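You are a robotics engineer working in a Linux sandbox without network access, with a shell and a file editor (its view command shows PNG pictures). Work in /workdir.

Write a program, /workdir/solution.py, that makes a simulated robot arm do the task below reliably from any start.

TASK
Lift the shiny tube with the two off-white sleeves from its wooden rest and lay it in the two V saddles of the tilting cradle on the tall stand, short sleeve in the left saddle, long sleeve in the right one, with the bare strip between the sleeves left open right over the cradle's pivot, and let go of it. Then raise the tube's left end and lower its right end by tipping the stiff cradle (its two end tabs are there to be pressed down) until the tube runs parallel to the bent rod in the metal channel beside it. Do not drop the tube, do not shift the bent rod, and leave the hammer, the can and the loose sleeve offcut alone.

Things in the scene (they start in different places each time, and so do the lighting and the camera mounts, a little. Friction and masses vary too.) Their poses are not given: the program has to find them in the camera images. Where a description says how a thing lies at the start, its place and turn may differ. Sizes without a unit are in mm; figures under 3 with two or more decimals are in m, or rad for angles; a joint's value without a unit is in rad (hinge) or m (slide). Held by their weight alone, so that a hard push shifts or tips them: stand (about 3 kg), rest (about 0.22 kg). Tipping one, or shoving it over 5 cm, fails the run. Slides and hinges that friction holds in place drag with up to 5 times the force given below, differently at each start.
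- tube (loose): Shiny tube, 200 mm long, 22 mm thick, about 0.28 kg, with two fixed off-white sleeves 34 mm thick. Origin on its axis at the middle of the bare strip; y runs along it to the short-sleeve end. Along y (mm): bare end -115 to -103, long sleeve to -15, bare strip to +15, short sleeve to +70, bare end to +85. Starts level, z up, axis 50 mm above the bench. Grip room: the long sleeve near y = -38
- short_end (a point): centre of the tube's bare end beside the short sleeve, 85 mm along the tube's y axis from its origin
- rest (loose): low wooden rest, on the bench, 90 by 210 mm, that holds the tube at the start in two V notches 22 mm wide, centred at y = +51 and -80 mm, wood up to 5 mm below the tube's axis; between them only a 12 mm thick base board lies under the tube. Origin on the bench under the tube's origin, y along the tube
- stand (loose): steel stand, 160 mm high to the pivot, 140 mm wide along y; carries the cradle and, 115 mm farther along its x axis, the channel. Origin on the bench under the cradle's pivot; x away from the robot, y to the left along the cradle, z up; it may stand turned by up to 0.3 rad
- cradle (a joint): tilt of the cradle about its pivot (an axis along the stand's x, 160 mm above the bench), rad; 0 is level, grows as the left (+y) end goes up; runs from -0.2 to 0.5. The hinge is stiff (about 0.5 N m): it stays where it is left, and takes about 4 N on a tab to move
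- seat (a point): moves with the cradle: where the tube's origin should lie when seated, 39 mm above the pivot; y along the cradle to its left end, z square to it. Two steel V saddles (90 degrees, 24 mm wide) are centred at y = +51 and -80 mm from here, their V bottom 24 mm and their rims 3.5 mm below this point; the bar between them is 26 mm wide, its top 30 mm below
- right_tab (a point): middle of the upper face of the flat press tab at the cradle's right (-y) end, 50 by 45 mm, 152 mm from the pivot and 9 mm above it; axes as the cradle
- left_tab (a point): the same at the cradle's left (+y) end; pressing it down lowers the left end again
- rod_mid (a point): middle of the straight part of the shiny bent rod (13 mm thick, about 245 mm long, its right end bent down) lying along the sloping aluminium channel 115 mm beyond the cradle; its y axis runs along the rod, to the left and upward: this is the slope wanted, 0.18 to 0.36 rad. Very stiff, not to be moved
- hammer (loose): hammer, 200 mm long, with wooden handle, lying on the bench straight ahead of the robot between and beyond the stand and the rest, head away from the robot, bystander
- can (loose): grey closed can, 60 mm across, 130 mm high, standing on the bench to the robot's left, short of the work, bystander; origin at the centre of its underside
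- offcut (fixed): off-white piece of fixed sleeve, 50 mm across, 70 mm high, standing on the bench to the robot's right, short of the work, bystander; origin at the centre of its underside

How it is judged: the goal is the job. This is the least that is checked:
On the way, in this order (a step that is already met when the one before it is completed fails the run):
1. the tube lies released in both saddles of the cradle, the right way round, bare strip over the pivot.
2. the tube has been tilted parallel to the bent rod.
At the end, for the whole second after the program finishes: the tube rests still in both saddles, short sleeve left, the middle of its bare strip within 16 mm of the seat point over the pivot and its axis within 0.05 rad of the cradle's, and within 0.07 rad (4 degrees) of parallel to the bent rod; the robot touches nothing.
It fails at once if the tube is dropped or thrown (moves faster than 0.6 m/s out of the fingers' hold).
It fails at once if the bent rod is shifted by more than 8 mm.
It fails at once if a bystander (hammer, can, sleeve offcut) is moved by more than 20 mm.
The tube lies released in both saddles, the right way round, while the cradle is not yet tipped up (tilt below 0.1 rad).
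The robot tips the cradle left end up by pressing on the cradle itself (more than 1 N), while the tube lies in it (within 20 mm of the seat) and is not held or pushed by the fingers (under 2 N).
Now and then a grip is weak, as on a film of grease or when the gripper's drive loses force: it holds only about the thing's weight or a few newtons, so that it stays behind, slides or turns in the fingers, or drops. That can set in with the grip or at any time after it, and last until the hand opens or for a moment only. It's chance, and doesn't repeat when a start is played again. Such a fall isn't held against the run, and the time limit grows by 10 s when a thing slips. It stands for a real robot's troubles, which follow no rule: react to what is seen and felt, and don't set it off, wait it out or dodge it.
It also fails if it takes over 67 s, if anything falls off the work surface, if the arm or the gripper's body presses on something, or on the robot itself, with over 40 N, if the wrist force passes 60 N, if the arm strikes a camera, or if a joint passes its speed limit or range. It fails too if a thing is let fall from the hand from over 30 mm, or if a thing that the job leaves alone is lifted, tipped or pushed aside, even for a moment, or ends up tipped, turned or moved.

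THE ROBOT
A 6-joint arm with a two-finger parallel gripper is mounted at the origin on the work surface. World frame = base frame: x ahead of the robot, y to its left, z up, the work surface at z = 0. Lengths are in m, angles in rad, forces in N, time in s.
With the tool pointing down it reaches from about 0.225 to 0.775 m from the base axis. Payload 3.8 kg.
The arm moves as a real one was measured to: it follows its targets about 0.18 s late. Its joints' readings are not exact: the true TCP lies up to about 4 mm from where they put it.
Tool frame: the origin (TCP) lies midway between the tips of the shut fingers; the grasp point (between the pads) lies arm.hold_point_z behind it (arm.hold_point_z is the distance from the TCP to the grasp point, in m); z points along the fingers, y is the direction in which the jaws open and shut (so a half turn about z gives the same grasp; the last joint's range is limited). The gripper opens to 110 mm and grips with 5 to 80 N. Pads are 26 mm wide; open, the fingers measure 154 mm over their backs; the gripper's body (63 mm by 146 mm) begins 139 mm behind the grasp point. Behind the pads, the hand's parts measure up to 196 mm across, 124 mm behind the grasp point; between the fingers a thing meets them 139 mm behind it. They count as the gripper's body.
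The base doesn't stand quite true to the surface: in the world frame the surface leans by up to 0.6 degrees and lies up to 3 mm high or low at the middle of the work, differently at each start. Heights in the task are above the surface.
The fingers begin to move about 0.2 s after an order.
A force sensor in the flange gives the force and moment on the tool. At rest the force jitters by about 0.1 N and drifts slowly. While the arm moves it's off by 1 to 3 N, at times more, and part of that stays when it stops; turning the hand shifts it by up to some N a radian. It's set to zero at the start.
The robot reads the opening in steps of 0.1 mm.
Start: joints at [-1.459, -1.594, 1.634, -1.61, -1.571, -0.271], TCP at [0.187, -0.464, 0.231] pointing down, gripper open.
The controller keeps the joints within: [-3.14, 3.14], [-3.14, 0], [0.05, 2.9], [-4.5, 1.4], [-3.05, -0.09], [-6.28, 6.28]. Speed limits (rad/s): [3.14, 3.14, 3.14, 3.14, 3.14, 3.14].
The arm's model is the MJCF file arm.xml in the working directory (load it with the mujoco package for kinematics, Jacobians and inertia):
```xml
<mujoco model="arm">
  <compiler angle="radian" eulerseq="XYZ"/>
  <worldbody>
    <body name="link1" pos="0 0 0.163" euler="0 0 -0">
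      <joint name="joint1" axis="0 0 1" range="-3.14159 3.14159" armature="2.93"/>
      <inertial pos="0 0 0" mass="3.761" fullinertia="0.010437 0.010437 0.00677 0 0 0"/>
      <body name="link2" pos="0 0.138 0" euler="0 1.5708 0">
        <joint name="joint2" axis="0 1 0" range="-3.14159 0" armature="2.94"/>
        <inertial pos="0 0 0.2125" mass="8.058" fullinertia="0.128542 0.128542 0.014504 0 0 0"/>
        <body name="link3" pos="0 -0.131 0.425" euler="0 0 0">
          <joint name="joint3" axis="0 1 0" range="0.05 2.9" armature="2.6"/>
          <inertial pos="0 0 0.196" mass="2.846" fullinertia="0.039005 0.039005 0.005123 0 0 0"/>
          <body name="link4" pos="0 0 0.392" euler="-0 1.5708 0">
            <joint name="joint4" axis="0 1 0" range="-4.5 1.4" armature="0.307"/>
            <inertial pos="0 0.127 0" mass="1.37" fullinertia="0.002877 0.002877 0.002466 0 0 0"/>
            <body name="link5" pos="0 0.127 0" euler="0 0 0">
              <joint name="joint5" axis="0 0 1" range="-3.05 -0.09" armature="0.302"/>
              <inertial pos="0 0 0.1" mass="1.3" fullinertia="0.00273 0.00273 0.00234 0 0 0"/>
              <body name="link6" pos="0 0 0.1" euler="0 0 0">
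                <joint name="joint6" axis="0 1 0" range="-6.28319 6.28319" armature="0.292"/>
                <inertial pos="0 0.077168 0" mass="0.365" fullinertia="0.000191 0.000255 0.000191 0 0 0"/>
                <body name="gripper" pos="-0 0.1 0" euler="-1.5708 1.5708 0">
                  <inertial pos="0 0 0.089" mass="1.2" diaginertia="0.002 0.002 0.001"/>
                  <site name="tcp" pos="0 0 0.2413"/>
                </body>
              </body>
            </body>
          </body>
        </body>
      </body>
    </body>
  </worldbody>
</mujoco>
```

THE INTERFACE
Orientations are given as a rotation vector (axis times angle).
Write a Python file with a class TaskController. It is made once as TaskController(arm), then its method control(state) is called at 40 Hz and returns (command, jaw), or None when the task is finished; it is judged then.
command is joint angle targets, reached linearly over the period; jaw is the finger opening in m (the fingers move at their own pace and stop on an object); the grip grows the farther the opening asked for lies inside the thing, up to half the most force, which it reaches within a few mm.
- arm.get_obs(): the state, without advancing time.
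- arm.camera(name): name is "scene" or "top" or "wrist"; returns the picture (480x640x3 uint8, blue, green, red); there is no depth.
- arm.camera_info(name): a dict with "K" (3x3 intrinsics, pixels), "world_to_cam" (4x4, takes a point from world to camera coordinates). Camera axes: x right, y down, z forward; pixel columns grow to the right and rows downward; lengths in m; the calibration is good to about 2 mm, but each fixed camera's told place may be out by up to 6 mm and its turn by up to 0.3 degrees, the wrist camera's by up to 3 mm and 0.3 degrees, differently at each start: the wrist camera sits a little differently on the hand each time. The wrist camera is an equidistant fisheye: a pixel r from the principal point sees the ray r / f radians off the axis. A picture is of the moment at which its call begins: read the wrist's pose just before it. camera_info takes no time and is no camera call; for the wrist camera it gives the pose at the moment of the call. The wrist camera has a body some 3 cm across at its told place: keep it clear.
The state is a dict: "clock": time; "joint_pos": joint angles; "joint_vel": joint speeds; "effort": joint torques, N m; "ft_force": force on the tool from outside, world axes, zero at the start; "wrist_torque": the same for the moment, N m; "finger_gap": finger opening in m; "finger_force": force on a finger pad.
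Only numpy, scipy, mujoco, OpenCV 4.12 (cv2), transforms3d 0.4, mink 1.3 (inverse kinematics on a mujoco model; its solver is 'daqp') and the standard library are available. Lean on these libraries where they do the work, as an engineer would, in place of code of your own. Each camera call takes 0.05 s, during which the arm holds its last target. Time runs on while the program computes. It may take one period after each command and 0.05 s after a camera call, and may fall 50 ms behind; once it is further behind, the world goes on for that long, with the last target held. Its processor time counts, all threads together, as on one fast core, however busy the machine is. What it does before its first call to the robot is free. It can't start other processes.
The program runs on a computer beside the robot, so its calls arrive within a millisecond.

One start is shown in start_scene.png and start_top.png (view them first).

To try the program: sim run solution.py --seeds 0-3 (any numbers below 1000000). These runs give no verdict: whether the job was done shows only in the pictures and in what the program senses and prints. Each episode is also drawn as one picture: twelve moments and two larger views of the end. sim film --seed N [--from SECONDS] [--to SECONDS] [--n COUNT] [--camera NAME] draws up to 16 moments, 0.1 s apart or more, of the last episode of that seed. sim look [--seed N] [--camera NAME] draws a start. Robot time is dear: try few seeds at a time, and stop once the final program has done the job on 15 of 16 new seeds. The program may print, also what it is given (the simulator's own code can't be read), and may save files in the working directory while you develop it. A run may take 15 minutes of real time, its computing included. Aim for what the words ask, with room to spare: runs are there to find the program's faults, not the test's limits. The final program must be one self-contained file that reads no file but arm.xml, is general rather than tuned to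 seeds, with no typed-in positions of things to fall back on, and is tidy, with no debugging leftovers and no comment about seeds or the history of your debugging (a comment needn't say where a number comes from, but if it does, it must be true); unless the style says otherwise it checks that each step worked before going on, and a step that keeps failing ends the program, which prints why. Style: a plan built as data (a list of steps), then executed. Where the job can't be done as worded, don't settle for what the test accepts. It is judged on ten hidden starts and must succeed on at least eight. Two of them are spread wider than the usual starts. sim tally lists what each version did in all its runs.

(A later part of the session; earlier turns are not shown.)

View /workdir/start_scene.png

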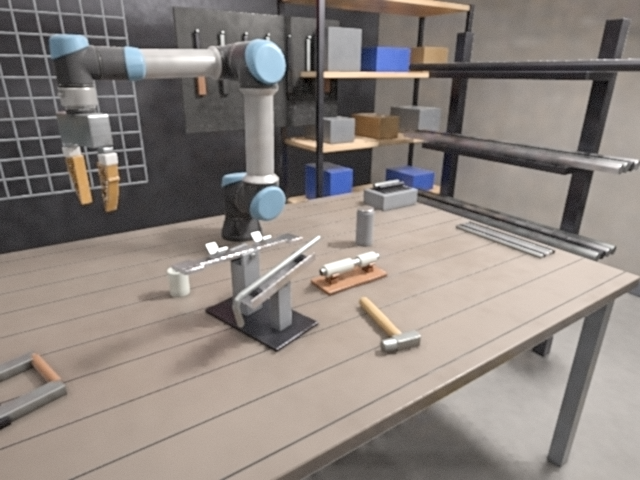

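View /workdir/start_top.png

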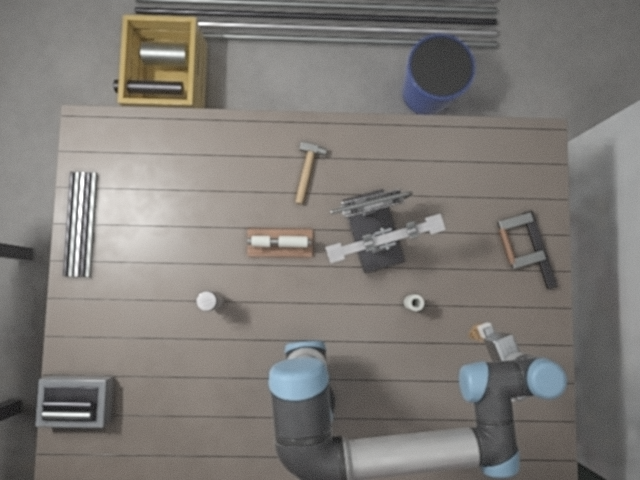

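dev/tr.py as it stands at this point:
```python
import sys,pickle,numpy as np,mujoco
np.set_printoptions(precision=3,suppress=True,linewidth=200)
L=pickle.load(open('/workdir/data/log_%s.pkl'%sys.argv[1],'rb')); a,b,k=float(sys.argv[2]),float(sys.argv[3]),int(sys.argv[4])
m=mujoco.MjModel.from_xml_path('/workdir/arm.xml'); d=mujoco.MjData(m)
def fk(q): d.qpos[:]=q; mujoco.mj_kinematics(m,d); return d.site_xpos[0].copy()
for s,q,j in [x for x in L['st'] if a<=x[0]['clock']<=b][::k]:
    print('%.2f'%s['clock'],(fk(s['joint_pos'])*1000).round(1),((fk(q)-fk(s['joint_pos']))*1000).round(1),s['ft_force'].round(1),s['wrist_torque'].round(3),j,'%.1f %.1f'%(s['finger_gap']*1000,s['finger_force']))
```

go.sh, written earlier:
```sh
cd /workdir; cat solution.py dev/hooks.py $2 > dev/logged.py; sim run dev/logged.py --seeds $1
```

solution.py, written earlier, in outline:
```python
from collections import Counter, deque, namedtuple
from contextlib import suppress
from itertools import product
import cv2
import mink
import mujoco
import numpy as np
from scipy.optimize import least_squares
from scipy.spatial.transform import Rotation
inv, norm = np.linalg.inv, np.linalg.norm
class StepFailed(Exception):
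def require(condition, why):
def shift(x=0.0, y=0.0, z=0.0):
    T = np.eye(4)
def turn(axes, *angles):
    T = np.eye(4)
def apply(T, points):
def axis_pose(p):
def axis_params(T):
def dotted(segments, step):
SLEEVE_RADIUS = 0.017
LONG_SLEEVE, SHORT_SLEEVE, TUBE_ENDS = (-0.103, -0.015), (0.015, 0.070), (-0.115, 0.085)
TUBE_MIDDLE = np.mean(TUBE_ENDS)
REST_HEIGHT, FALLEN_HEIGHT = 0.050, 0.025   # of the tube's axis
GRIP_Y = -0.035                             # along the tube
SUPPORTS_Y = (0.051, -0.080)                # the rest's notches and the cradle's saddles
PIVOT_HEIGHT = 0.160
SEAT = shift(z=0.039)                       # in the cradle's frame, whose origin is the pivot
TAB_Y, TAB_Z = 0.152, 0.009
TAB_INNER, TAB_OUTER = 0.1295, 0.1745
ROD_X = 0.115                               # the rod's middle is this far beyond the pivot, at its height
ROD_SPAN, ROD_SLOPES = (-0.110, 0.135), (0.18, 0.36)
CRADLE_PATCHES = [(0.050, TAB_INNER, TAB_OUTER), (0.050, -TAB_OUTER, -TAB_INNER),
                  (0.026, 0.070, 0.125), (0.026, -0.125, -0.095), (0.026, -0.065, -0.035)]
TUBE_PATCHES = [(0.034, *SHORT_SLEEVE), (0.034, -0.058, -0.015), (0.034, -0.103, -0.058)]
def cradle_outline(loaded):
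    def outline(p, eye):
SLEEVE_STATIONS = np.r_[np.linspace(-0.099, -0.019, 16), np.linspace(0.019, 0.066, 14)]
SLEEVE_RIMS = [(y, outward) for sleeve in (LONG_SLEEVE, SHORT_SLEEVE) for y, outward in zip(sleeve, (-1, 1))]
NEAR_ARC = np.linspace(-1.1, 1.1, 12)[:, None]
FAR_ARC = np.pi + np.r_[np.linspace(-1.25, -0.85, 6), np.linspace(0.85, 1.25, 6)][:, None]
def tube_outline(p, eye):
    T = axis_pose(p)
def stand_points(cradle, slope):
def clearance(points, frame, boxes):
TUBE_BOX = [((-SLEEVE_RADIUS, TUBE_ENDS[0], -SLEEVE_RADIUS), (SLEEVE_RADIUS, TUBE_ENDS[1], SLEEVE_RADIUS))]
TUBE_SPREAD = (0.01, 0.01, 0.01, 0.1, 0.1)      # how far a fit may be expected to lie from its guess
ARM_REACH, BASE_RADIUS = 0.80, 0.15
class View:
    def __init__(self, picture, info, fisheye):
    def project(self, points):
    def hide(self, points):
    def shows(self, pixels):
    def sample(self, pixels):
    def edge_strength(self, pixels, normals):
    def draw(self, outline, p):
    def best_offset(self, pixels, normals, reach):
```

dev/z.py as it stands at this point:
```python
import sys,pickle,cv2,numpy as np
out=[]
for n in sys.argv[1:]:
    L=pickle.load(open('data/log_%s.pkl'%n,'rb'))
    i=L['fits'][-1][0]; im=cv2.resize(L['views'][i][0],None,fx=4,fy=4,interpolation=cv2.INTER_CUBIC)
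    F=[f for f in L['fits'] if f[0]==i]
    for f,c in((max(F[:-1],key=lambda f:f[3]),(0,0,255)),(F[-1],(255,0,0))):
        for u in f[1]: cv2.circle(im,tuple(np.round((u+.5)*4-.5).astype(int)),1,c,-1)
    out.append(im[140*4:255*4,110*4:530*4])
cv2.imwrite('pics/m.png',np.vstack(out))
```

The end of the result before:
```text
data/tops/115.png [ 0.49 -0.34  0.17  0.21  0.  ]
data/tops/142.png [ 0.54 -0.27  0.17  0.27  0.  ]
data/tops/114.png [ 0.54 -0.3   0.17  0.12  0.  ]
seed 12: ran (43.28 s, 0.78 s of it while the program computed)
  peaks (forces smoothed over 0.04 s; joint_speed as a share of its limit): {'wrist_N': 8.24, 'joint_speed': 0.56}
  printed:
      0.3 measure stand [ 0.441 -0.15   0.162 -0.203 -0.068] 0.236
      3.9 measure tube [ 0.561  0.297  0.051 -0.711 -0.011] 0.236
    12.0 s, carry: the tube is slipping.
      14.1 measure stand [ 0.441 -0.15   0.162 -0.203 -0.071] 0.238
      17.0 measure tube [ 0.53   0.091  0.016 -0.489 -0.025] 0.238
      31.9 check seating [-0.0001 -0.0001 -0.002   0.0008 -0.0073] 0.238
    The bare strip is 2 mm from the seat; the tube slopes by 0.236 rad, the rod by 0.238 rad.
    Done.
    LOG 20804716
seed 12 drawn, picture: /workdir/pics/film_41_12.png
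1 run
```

```bash
cd /workdir; bash dev/go.sh 115,142 dev/lean.py | grep -v drawn | tee /tmp/o; python dev/tr.py $(grep LOG /tmp/o | head -1 | awk '{print $2}') 20 28 12
```

```text
seed 115: ran (30.06 s, 0.78 s of it while the program computed)
  peaks (forces smoothed over 0.04 s; joint_speed as a share of its limit): {'wrist_N': 6.89, 'joint_speed': 0.56}
  printed:
      0.5 measure stand [ 0.466 -0.328  0.158  0.185 -0.084] 0.256
      4.7 measure tube [ 0.562  0.13   0.043 -0.118 -0.015] 0.256
      18.4 check seating [-0.      0.0002 -0.0028 -0.0003 -0.0075] 0.256
       reaches True [ 0.02 -0.08 -1.  ]
       reaches False [-0.05  0.25 -0.97]
       reaches True [ 0.26 -0.03 -0.97]
       reaches True [ 0.2   0.29 -0.94]
    The bare strip is 5 mm from the seat; the tube slopes by 0.248 rad, the rod by 0.256 rad.
    Done.
    LOG 20868474
seed 142: ran (30.58 s, 0.73 s of it while the program computed)
  peaks (forces smoothed over 0.04 s; joint_speed as a share of its limit): {'wrist_N': 6.25, 'joint_speed': 0.56}
  printed:
      0.5 measure stand [ 0.525 -0.256  0.157  0.268 -0.002] 0.318
      4.5 measure tube [ 0.402  0.259  0.049 -0.1   -0.014] 0.318
      18.6 check seating [ 0.0003 -0.0002 -0.0018  0.0009 -0.01  ] 0.318
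       reaches True [ 0. -0. -1.]
       reaches False [-0.08  0.3  -0.95]
       reaches True [ 0.24  0.06 -0.97]
       reaches True [ 0.16  0.36 -0.92]
    The bare strip is 2 mm from the seat; the tube slopes by 0.309 rad, the rod by 0.318 rad.
    Done.
    LOG 20869863
2 run
20.01 [ 483.  -416.6  279.8] [  4.1 -23.6   0.2] [ 3.5 -2.4 -0.9] [-0.045  0.236  0.081] 0.0 0.4 0.0
20.31 [ 489.8 -454.7  279.8] [  2.7 -15.2   0.2] [ 2.1 -3.9 -0. ] [-0.075  0.512  0.027] 0.0 0.4 0.0
20.61 [ 493.1 -473.4  279.4] [ 0.5 -2.3 -9.6] [ 1.2 -2.3  0.6] [-0.021  0.593  0.018] 0.0 0.4 0.0
20.91 [ 494.1 -477.5  240.8] [  0.1  -1.3 -36.7] [ 1.4 -1.7  1.2] [0.024 0.63  0.031] 0.0 0.4 0.0
21.21 [ 494.2 -479.2  194.1] [ 0.1 -0.3 -4.3] [ 1.4 -2.1 -1.1] [0.027 0.674 0.034] 0.0 0.4 0.0
21.51 [ 494.3 -479.5  190. ] [ 0.  -0.  -0.1] [ 1.6 -2.9  0.4] [0.016 0.635 0.04 ] 0.0 0.4 0.0
21.81 [ 494.3 -479.5  189.4] [ 0.  -0.1 -1.2] [ 1.2 -2.5  0.1] [0.026 0.638 0.039] 0.0 0.4 0.0
22.11 [ 494.3 -479.7  187.2] [ 0.  -0.1 -1.3] [ 1.4 -2.8  0.5] [0.007 0.652 0.049] 0.0 0.4 0.0
22.41 [ 494.4 -479.9  184.9] [-0.  -0.1 -1.4] [ 1.4 -2.6  0.7] [0.064 0.603 0.043] 0.0 0.4 0.4
22.71 [ 494.5 -480.   184.3] [-0.1 -0.  -0.5] [ 1.  -1.8  2.7] [0.23 0.55 0.1 ] 0.0 0.4 1.3
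23.01 [ 494.6 -480.3  183.2] [-0.2 -0.3 -2.6] [ 0.4 -0.6  5.9] [0.658 0.562 0.19 ] 0.0 0.4 3.1
23.31 [ 494.8 -480.8  179. ] [-0.1 -0.4 -4.1] [ 0.2 -0.2  6.4] [0.63  0.557 0.194] 0.0 0.4 3.1
23.61 [ 494.9 -481.6  172.4] [-0.2 -0.3 -5.1] [ 0.  -0.2  6.2] [0.627 0.572 0.216] 0.0 0.4 3.1
23.91 [ 495.  -482.1  164.1] [-0.2 -0.1 -5.6] [-0.6 -1.1  6.7] [0.581 0.565 0.237] 0.0 0.4 3.1
24.21 [ 495.  -482.1  155.3] [-0.2  0.1 -5.6] [ 0.3 -1.3  5.8] [0.519 0.572 0.242] 0.0 0.4 3.1
24.51 [ 494.8 -481.7  146.8] [-0.2  0.4 -5. ] [-0.1 -1.6  6.2] [0.438 0.575 0.264] 0.0 0.4 3.1
24.81 [ 494.7 -481.1  139.6] [-0.2  0.4 -3.9] [ 0.1 -2.8  5.4] [0.301 0.562 0.279] 0.0 0.4 3.0
25.11 [ 494.5 -480.4  134.5] [-0.2  0.3 -2.4] [-0.  -2.6  5.3] [0.223 0.544 0.273] 0.0 0.4 2.9
25.41 [ 494.5 -480.   132.1] [-0.1  0.1 -0.8] [-0.4 -3.   5. ] [0.179 0.568 0.273] 0.0 0.4 2.9
25.71 [ 494.5 -480.   131.9] [-0.7 -1.1  3.3] [ 0.2 -3.   4.5] [0.053 0.546 0.242] 0.0 0.4 2.7
26.01 [ 489.4 -487.5  156. ] [-5.6 -7.9 26.2] [ 1.6 -4.7 -2.1] [-0.867  0.437  0.059] 0.0 0.4 0.0
26.31 [ 483.  -496.5  191.3] [-0.4 -0.6 31.5] [ 0.9 -4.4 -3.2] [-0.934  0.513  0.056] 0.11 0.4 0.0
26.61 [ 483.  -498.1  258. ] [-0.5  1.  22.1] [ 1.4 -4.5 -1. ] [-0.781  0.393  0.051] 0.11 102.1 0.0
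26.91 [ 480.7 -492.7  280.7] [-4.  10.4  4.9] [ 1.1 -4.9 -1.2] [-0.917  0.443  0.041] 0.11 110.0 0.0
27.21 [ 471.3 -468.5  291.1] [-8.3 21.1  7.6] [ 2.2 -4.5 -1. ] [-0.759  0.445  0.031] 0.11 110.0 0.0
27.51 [ 455.8 -428.9  306.5] [-9.7 24.6  8.4] [ 3.7 -4.1  1.6] [-0.469  0.53   0.035] 0.11 110.0 0.0
27.81 [ 439.5 -387.7  322. ] [-7.6 19.5  6.6] [ 4.  -3.2  0.2] [-0.239  0.727  0.053] 0.11 110.0 0.0
```

```bash
cd /workdir; sim run solution.py --seeds 500-507 | tee /tmp/f1 | grep -v drawn; sim run solution.py --seeds 508-515 | tee /tmp/f2| grep -v drawn
python - <<'E'
import re,cv2,numpy as np
F=re.findall(r'picture: (\S+)',open('/tmp/f1').read()+open('/tmp/f2').read()); print(len(F))
I=[cv2.resize(cv2.imread(f)[675:],None,fx=.55,fy=.55,interpolation=cv2.INTER_AREA) for f in F]; I+=[0*I[0]]*(-len(I)%3)
cv2.imwrite('pics/m.png',np.vstack([np.hstack(I[i:i+3]) for i in range(0,len(I),3)]))
E
```

View /workdir/pics/m.png

```text
seed 500: ran (35.17 s, 1.52 s of it while the program computed)
  peaks (forces smoothed over 0.04 s; joint_speed as a share of its limit): {'wrist_N': 6.3, 'joint_speed': 0.55}
  printed:
    10.5 s, lift: the tube is slipping.
    The bare strip is 3 mm from the seat; the tube slopes by 0.209 rad, the rod by 0.216 rad.
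    Done.
seed 501: ran (34.43 s, 1.21 s of it while the program computed)
  peaks (forces smoothed over 0.04 s; joint_speed as a share of its limit): {'wrist_N': 4.17, 'joint_speed': 0.54}
  printed:
    10.6 s, lift: the tube is slipping.
    The bare strip is 1 mm from the seat; the tube slopes by 0.220 rad, the rod by 0.216 rad.
    Done.
seed 502: ran (27.29 s, 0.77 s of it while the program computed)
  peaks (forces smoothed over 0.04 s; joint_speed as a share of its limit): {'wrist_N': 7.01, 'joint_speed': 0.54}
  printed:
    The bare strip is 2 mm from the seat; the tube slopes by 0.200 rad, the rod by 0.204 rad.
    Done.
seed 503: ran (29.02 s, 0.9 s of it while the program computed)
  peaks (forces smoothed over 0.04 s; joint_speed as a share of its limit): {'wrist_N': 6.59, 'joint_speed': 0.54}
  printed:
    The bare strip is 3 mm from the seat; the tube slopes by 0.219 rad, the rod by 0.228 rad.
    Done.
seed 504: ran (28.25 s, 1.57 s of it while the program computed)
  peaks (forces smoothed over 0.04 s; joint_speed as a share of its limit): {'wrist_N': 6.51, 'joint_speed': 0.56}
  printed:
    The bare strip is 1 mm from the seat; the tube slopes by 0.194 rad, the rod by 0.200 rad.
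    Done.
seed 505: ran (30.77 s, 0.72 s of it while the program computed)
  peaks (forces smoothed over 0.04 s; joint_speed as a share of its limit): {'wrist_N': 6.53, 'joint_speed': 0.56}
  printed:
    The bare strip is 1 mm from the seat; the tube slopes by 0.210 rad, the rod by 0.218 rad.
    Done.
seed 506: ran (29.14 s, 1.14 s of it while the program computed)
  peaks (forces smoothed over 0.04 s; joint_speed as a share of its limit): {'wrist_N': 6.71, 'joint_speed': 0.55}
  printed:
    The bare strip is 1 mm from the seat; the tube slopes by 0.294 rad, the rod by 0.290 rad.
    Done.
seed 507: ran (27.76 s, 0.78 s of it while the program computed)
  peaks (forces smoothed over 0.04 s; joint_speed as a share of its limit): {'wrist_N': 6.59, 'joint_speed': 0.54}
  printed:
    The bare strip is 2 mm from the seat; the tube slopes by 0.182 rad, the rod by 0.184 rad.
    Done.
8 run
seed 508: ran (28.27 s, 0.89 s of it while the program computed)
  peaks (forces smoothed over 0.04 s; joint_speed as a share of its limit): {'wrist_N': 6.41, 'joint_speed': 0.54}
  printed:
    The bare strip is 2 mm from the seat; the tube slopes by 0.173 rad, the rod by 0.188 rad.
    Done.
seed 509: ran (30.01 s, 0.88 s of it while the program computed)
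  peaks (forces smoothed over 0.04 s; joint_speed as a share of its limit): {'wrist_N': 6.52, 'joint_speed': 0.56}
  printed:
    The bare strip is 2 mm from the seat; the tube slopes by 0.326 rad, the rod by 0.330 rad.
    Done.
seed 510: ran (26.85 s, 0.88 s of it while the program computed)
  peaks (forces smoothed over 0.04 s; joint_speed as a share of its limit): {'wrist_N': 6.69, 'joint_speed': 0.55}
  printed:
    The bare strip is 1 mm from the seat; the tube slopes by 0.181 rad, the rod by 0.182 rad.
    Done.
seed 511: ran (28.19 s, 0.82 s of it while the program computed)
  peaks (forces smoothed over 0.04 s; joint_speed as a share of its limit): {'wrist_N': 7.45, 'joint_speed': 0.54}
  printed:
    The bare strip is 1 mm from the seat; the tube slopes by 0.302 rad, the rod by 0.300 rad.
    Done.
seed 512: ran (27.2 s, 0.53 s of it while the program computed)
  peaks (forces smoothed over 0.04 s; joint_speed as a share of its limit): {'wrist_N': 6.71, 'joint_speed': 0.54}
  printed:
    The bare strip is 1 mm from the seat; the tube slopes by 0.331 rad, the rod by 0.328 rad.
    Done.
seed 513: ran (28.9 s, 0.88 s of it while the program computed)
  peaks (forces smoothed over 0.04 s; joint_speed as a share of its limit): {'wrist_N': 5.85, 'joint_speed': 0.55}
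  printed:
    The bare strip is 3 mm from the seat; the tube slopes by 0.331 rad, the rod by 0.332 rad.
    Done.
seed 514: ran (30.01 s, 0.86 s of it while the program computed)
  peaks (forces smoothed over 0.04 s; joint_speed as a share of its limit): {'wrist_N': 6.98, 'joint_speed': 0.54}
  printed:
    The bare strip is 1 mm from the seat; the tube slopes by 0.274 rad, the rod by 0.270 rad.
    Done.
seed 515: ran (33.89 s, 0.82 s of it while the program computed)
  peaks (forces smoothed over 0.04 s; joint_speed as a share of its limit): {'wrist_N': 6.56, 'joint_speed': 0.56}
  printed:
    10.0 s, lift: the tube is slipping.
    The bare strip is 0 mm from the seat; the tube slopes by 0.365 rad, the rod by 0.360 rad.
    Done.
8 run
16
```

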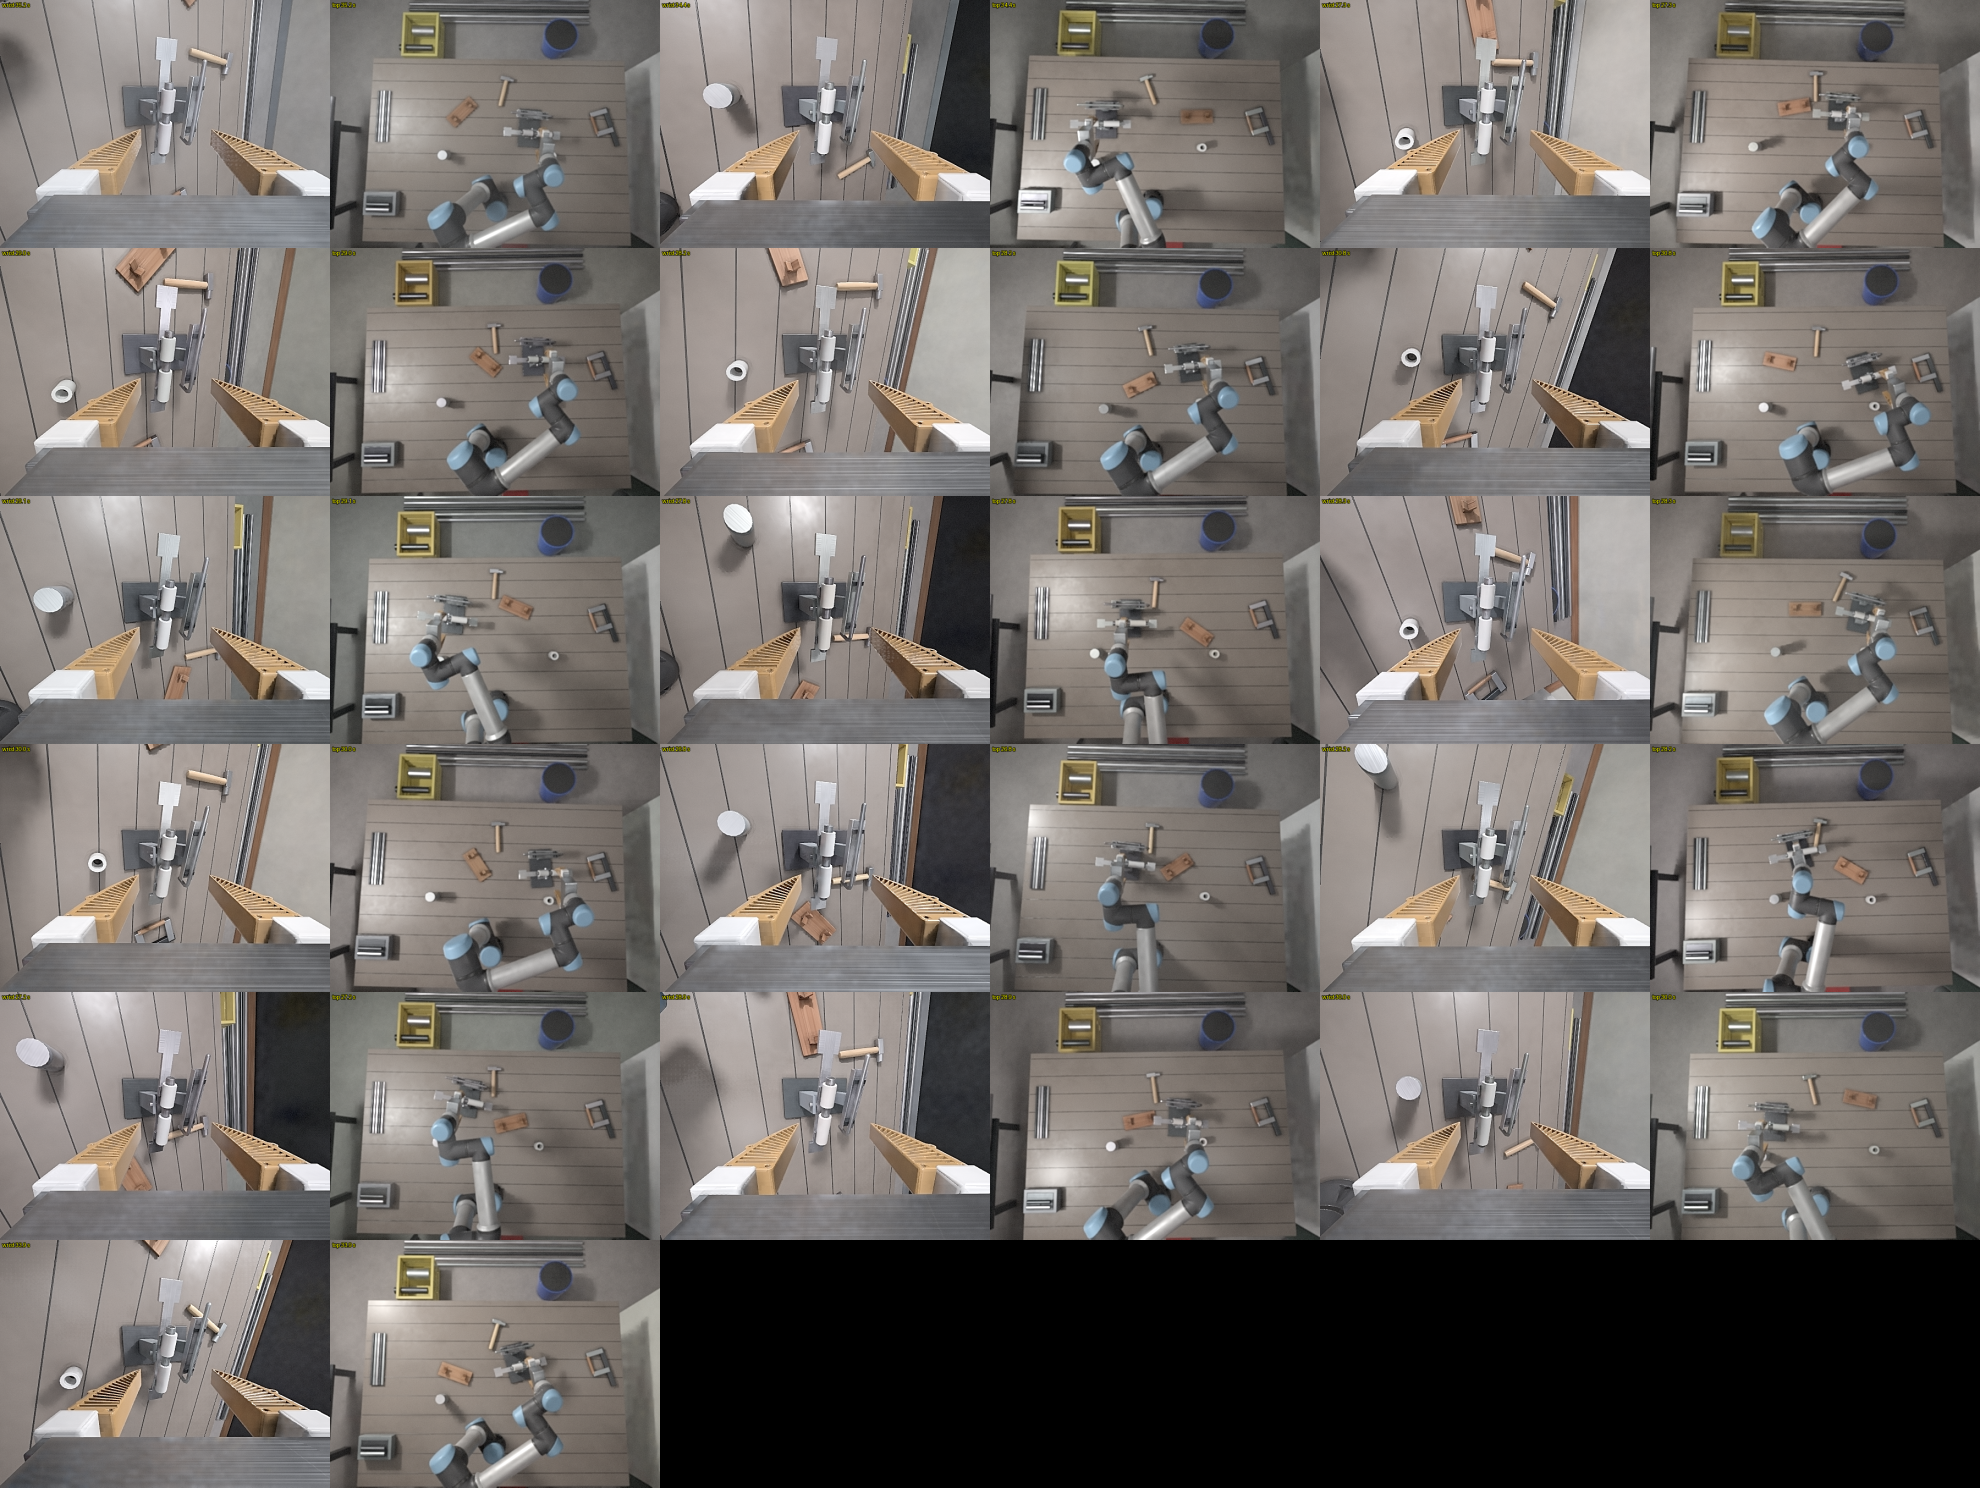

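```bash
cd /workdir; sim tally | tail -40; cp $(sim film --seed 500 --from 9.5 --to 15.5 --n 12 --camera wrist| sed 's/picture: //') pics/a.png; grep -n -i "seed\|debug" solution.py
```

View /workdir/pics/a.png

```text
versions 1-7: 16 runs
version 8, dev/logged.py: 2 runs, on seeds 12-13; peak wrist force 8 N, highest fall 140 mm, largest shift of a thing to be left alone 2 mm
version 9, dev/logged.py: 1 runs, on seeds 12; peak wrist force 5 N, highest fall 110 mm, largest shift of a thing to be left alone 1 mm
version 10, dev/logged.py: 10 runs, on seeds 20-29; peak wrist force 7 N, highest fall 0 mm, largest shift of a thing to be left alone 3 mm
version 11, dev/logged.py: 4 runs, on seeds 21,130,137,156; peak wrist force 8 N, highest fall 0 mm, largest shift of a thing to be left alone 3 mm
version 12, dev/logged.py: 1 runs, on seeds 30; peak wrist force 10 N, highest fall 15 mm, largest shift of a thing to be left alone 6 mm
version 13, dev/logged.py: 1 runs, on seeds 31; peak wrist force 6 N, highest fall 0 mm, largest shift of a thing to be left alone 6 mm
version 14, dev/logged.py: 1 runs, on seeds 30; peak wrist force 6 N, highest fall 0 mm, largest shift of a thing to be left alone 0 mm
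version 15, dev/logged.py: 1 runs, on seeds 32; peak wrist force 7 N, highest fall 0 mm, largest shift of a thing to be left alone 1 mm
version 16, dev/logged.py: 3 runs, on seeds 24-25,130; peak wrist force 7 N, highest fall 0 mm, largest shift of a thing to be left alone 7 mm
version 17, dev/logged.py: 1 runs, on seeds 12; peak wrist force 8 N, highest fall 200 mm, largest shift of a thing to be left alone 1 mm
version 18, dev/logged.py: 2 runs, on seeds 115,142; peak wrist force 7 N, highest fall 0 mm, largest shift of a thing to be left alone 1 mm
version 19, solution.py as it stands: 16 runs, on seeds 500-515; peak wrist force 8 N, highest fall 0 mm, largest shift of a thing to be left alone 4 mm
```

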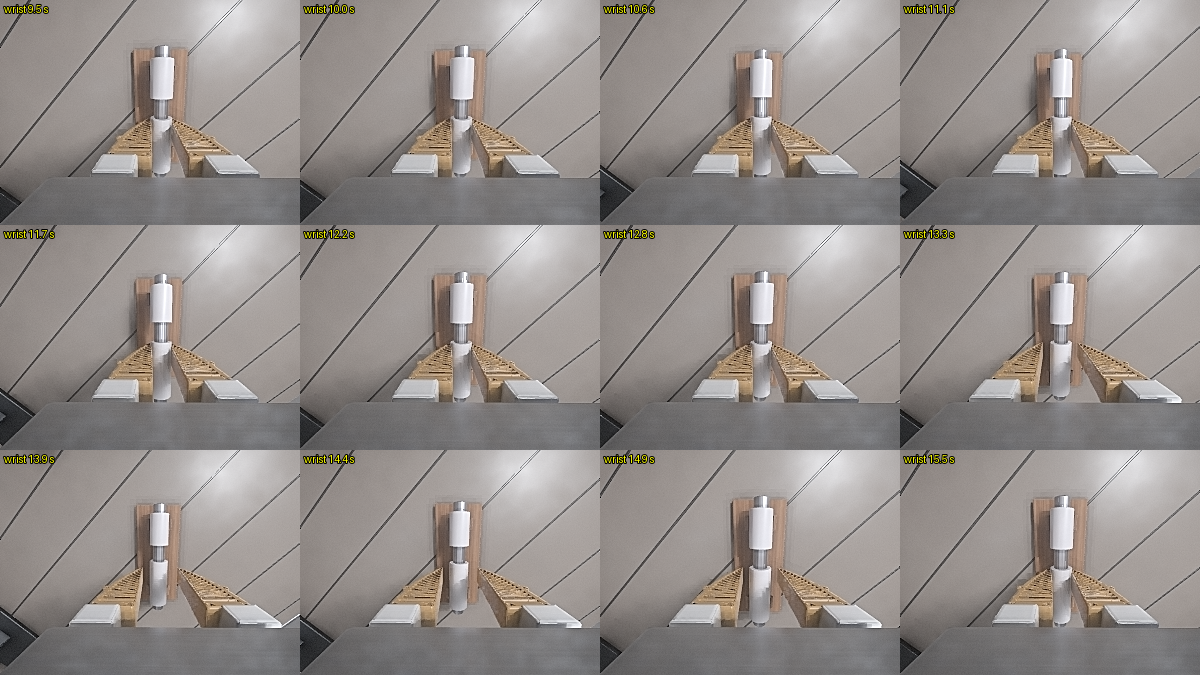

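```bash
cd /workdir; python - <<'E'
import pickle,cv2,numpy as np,sys
from solution import *
for n in ('20683324','20670579','20666852'):
    L=pickle.load(open(f'data/log_{n}.pkl','rb'))
    a,b=View(*L['views'][1][:2],True),View(*L['views'][-1][:2],True)
    c=L['fits'][0][2]; S=axis_pose([*c[:4],0]); sl=rod_slope(a,c)[0]
    Y,X=np.meshgrid(np.arange(-.12,.15,.0005),np.arange(-.03,.03,.0005))
    P=apply(S@shift(ROD_X)@turn('X',sl),np.stack([X,Y,0*X],-1))
    A,B=[v.sample(v.project(P)).mean(2) for v in(a,b)]
    d,_=cv2.phaseCorrelate(A,B,cv2.createHanningWindow(A.shape[::-1],cv2.CV_32F))
    T=[f[2] for f in L['fits'] if f[2][2]<.053 and f[3]>.85]
    print(n,'rod shift start->end mm',np.round(np.array(d)*.5,2),'| tube on rest moved mm',(norm(T[-1][:2]-T[1][:2])*1000).round(1),'yaw',(T[-1][3]-T[1][3]).round(3))
E
```

```text
20683324 rod shift start->end mm [-0.07 -0.06] | tube on rest moved mm 4.5 yaw 0.02
20670579 rod shift start->end mm [-0.27 -0.03] | tube on rest moved mm 2.1 yaw -0.005
20666852 rod shift start->end mm [0.02 0.06] | tube on rest moved mm 2.0 yaw -0.005
```

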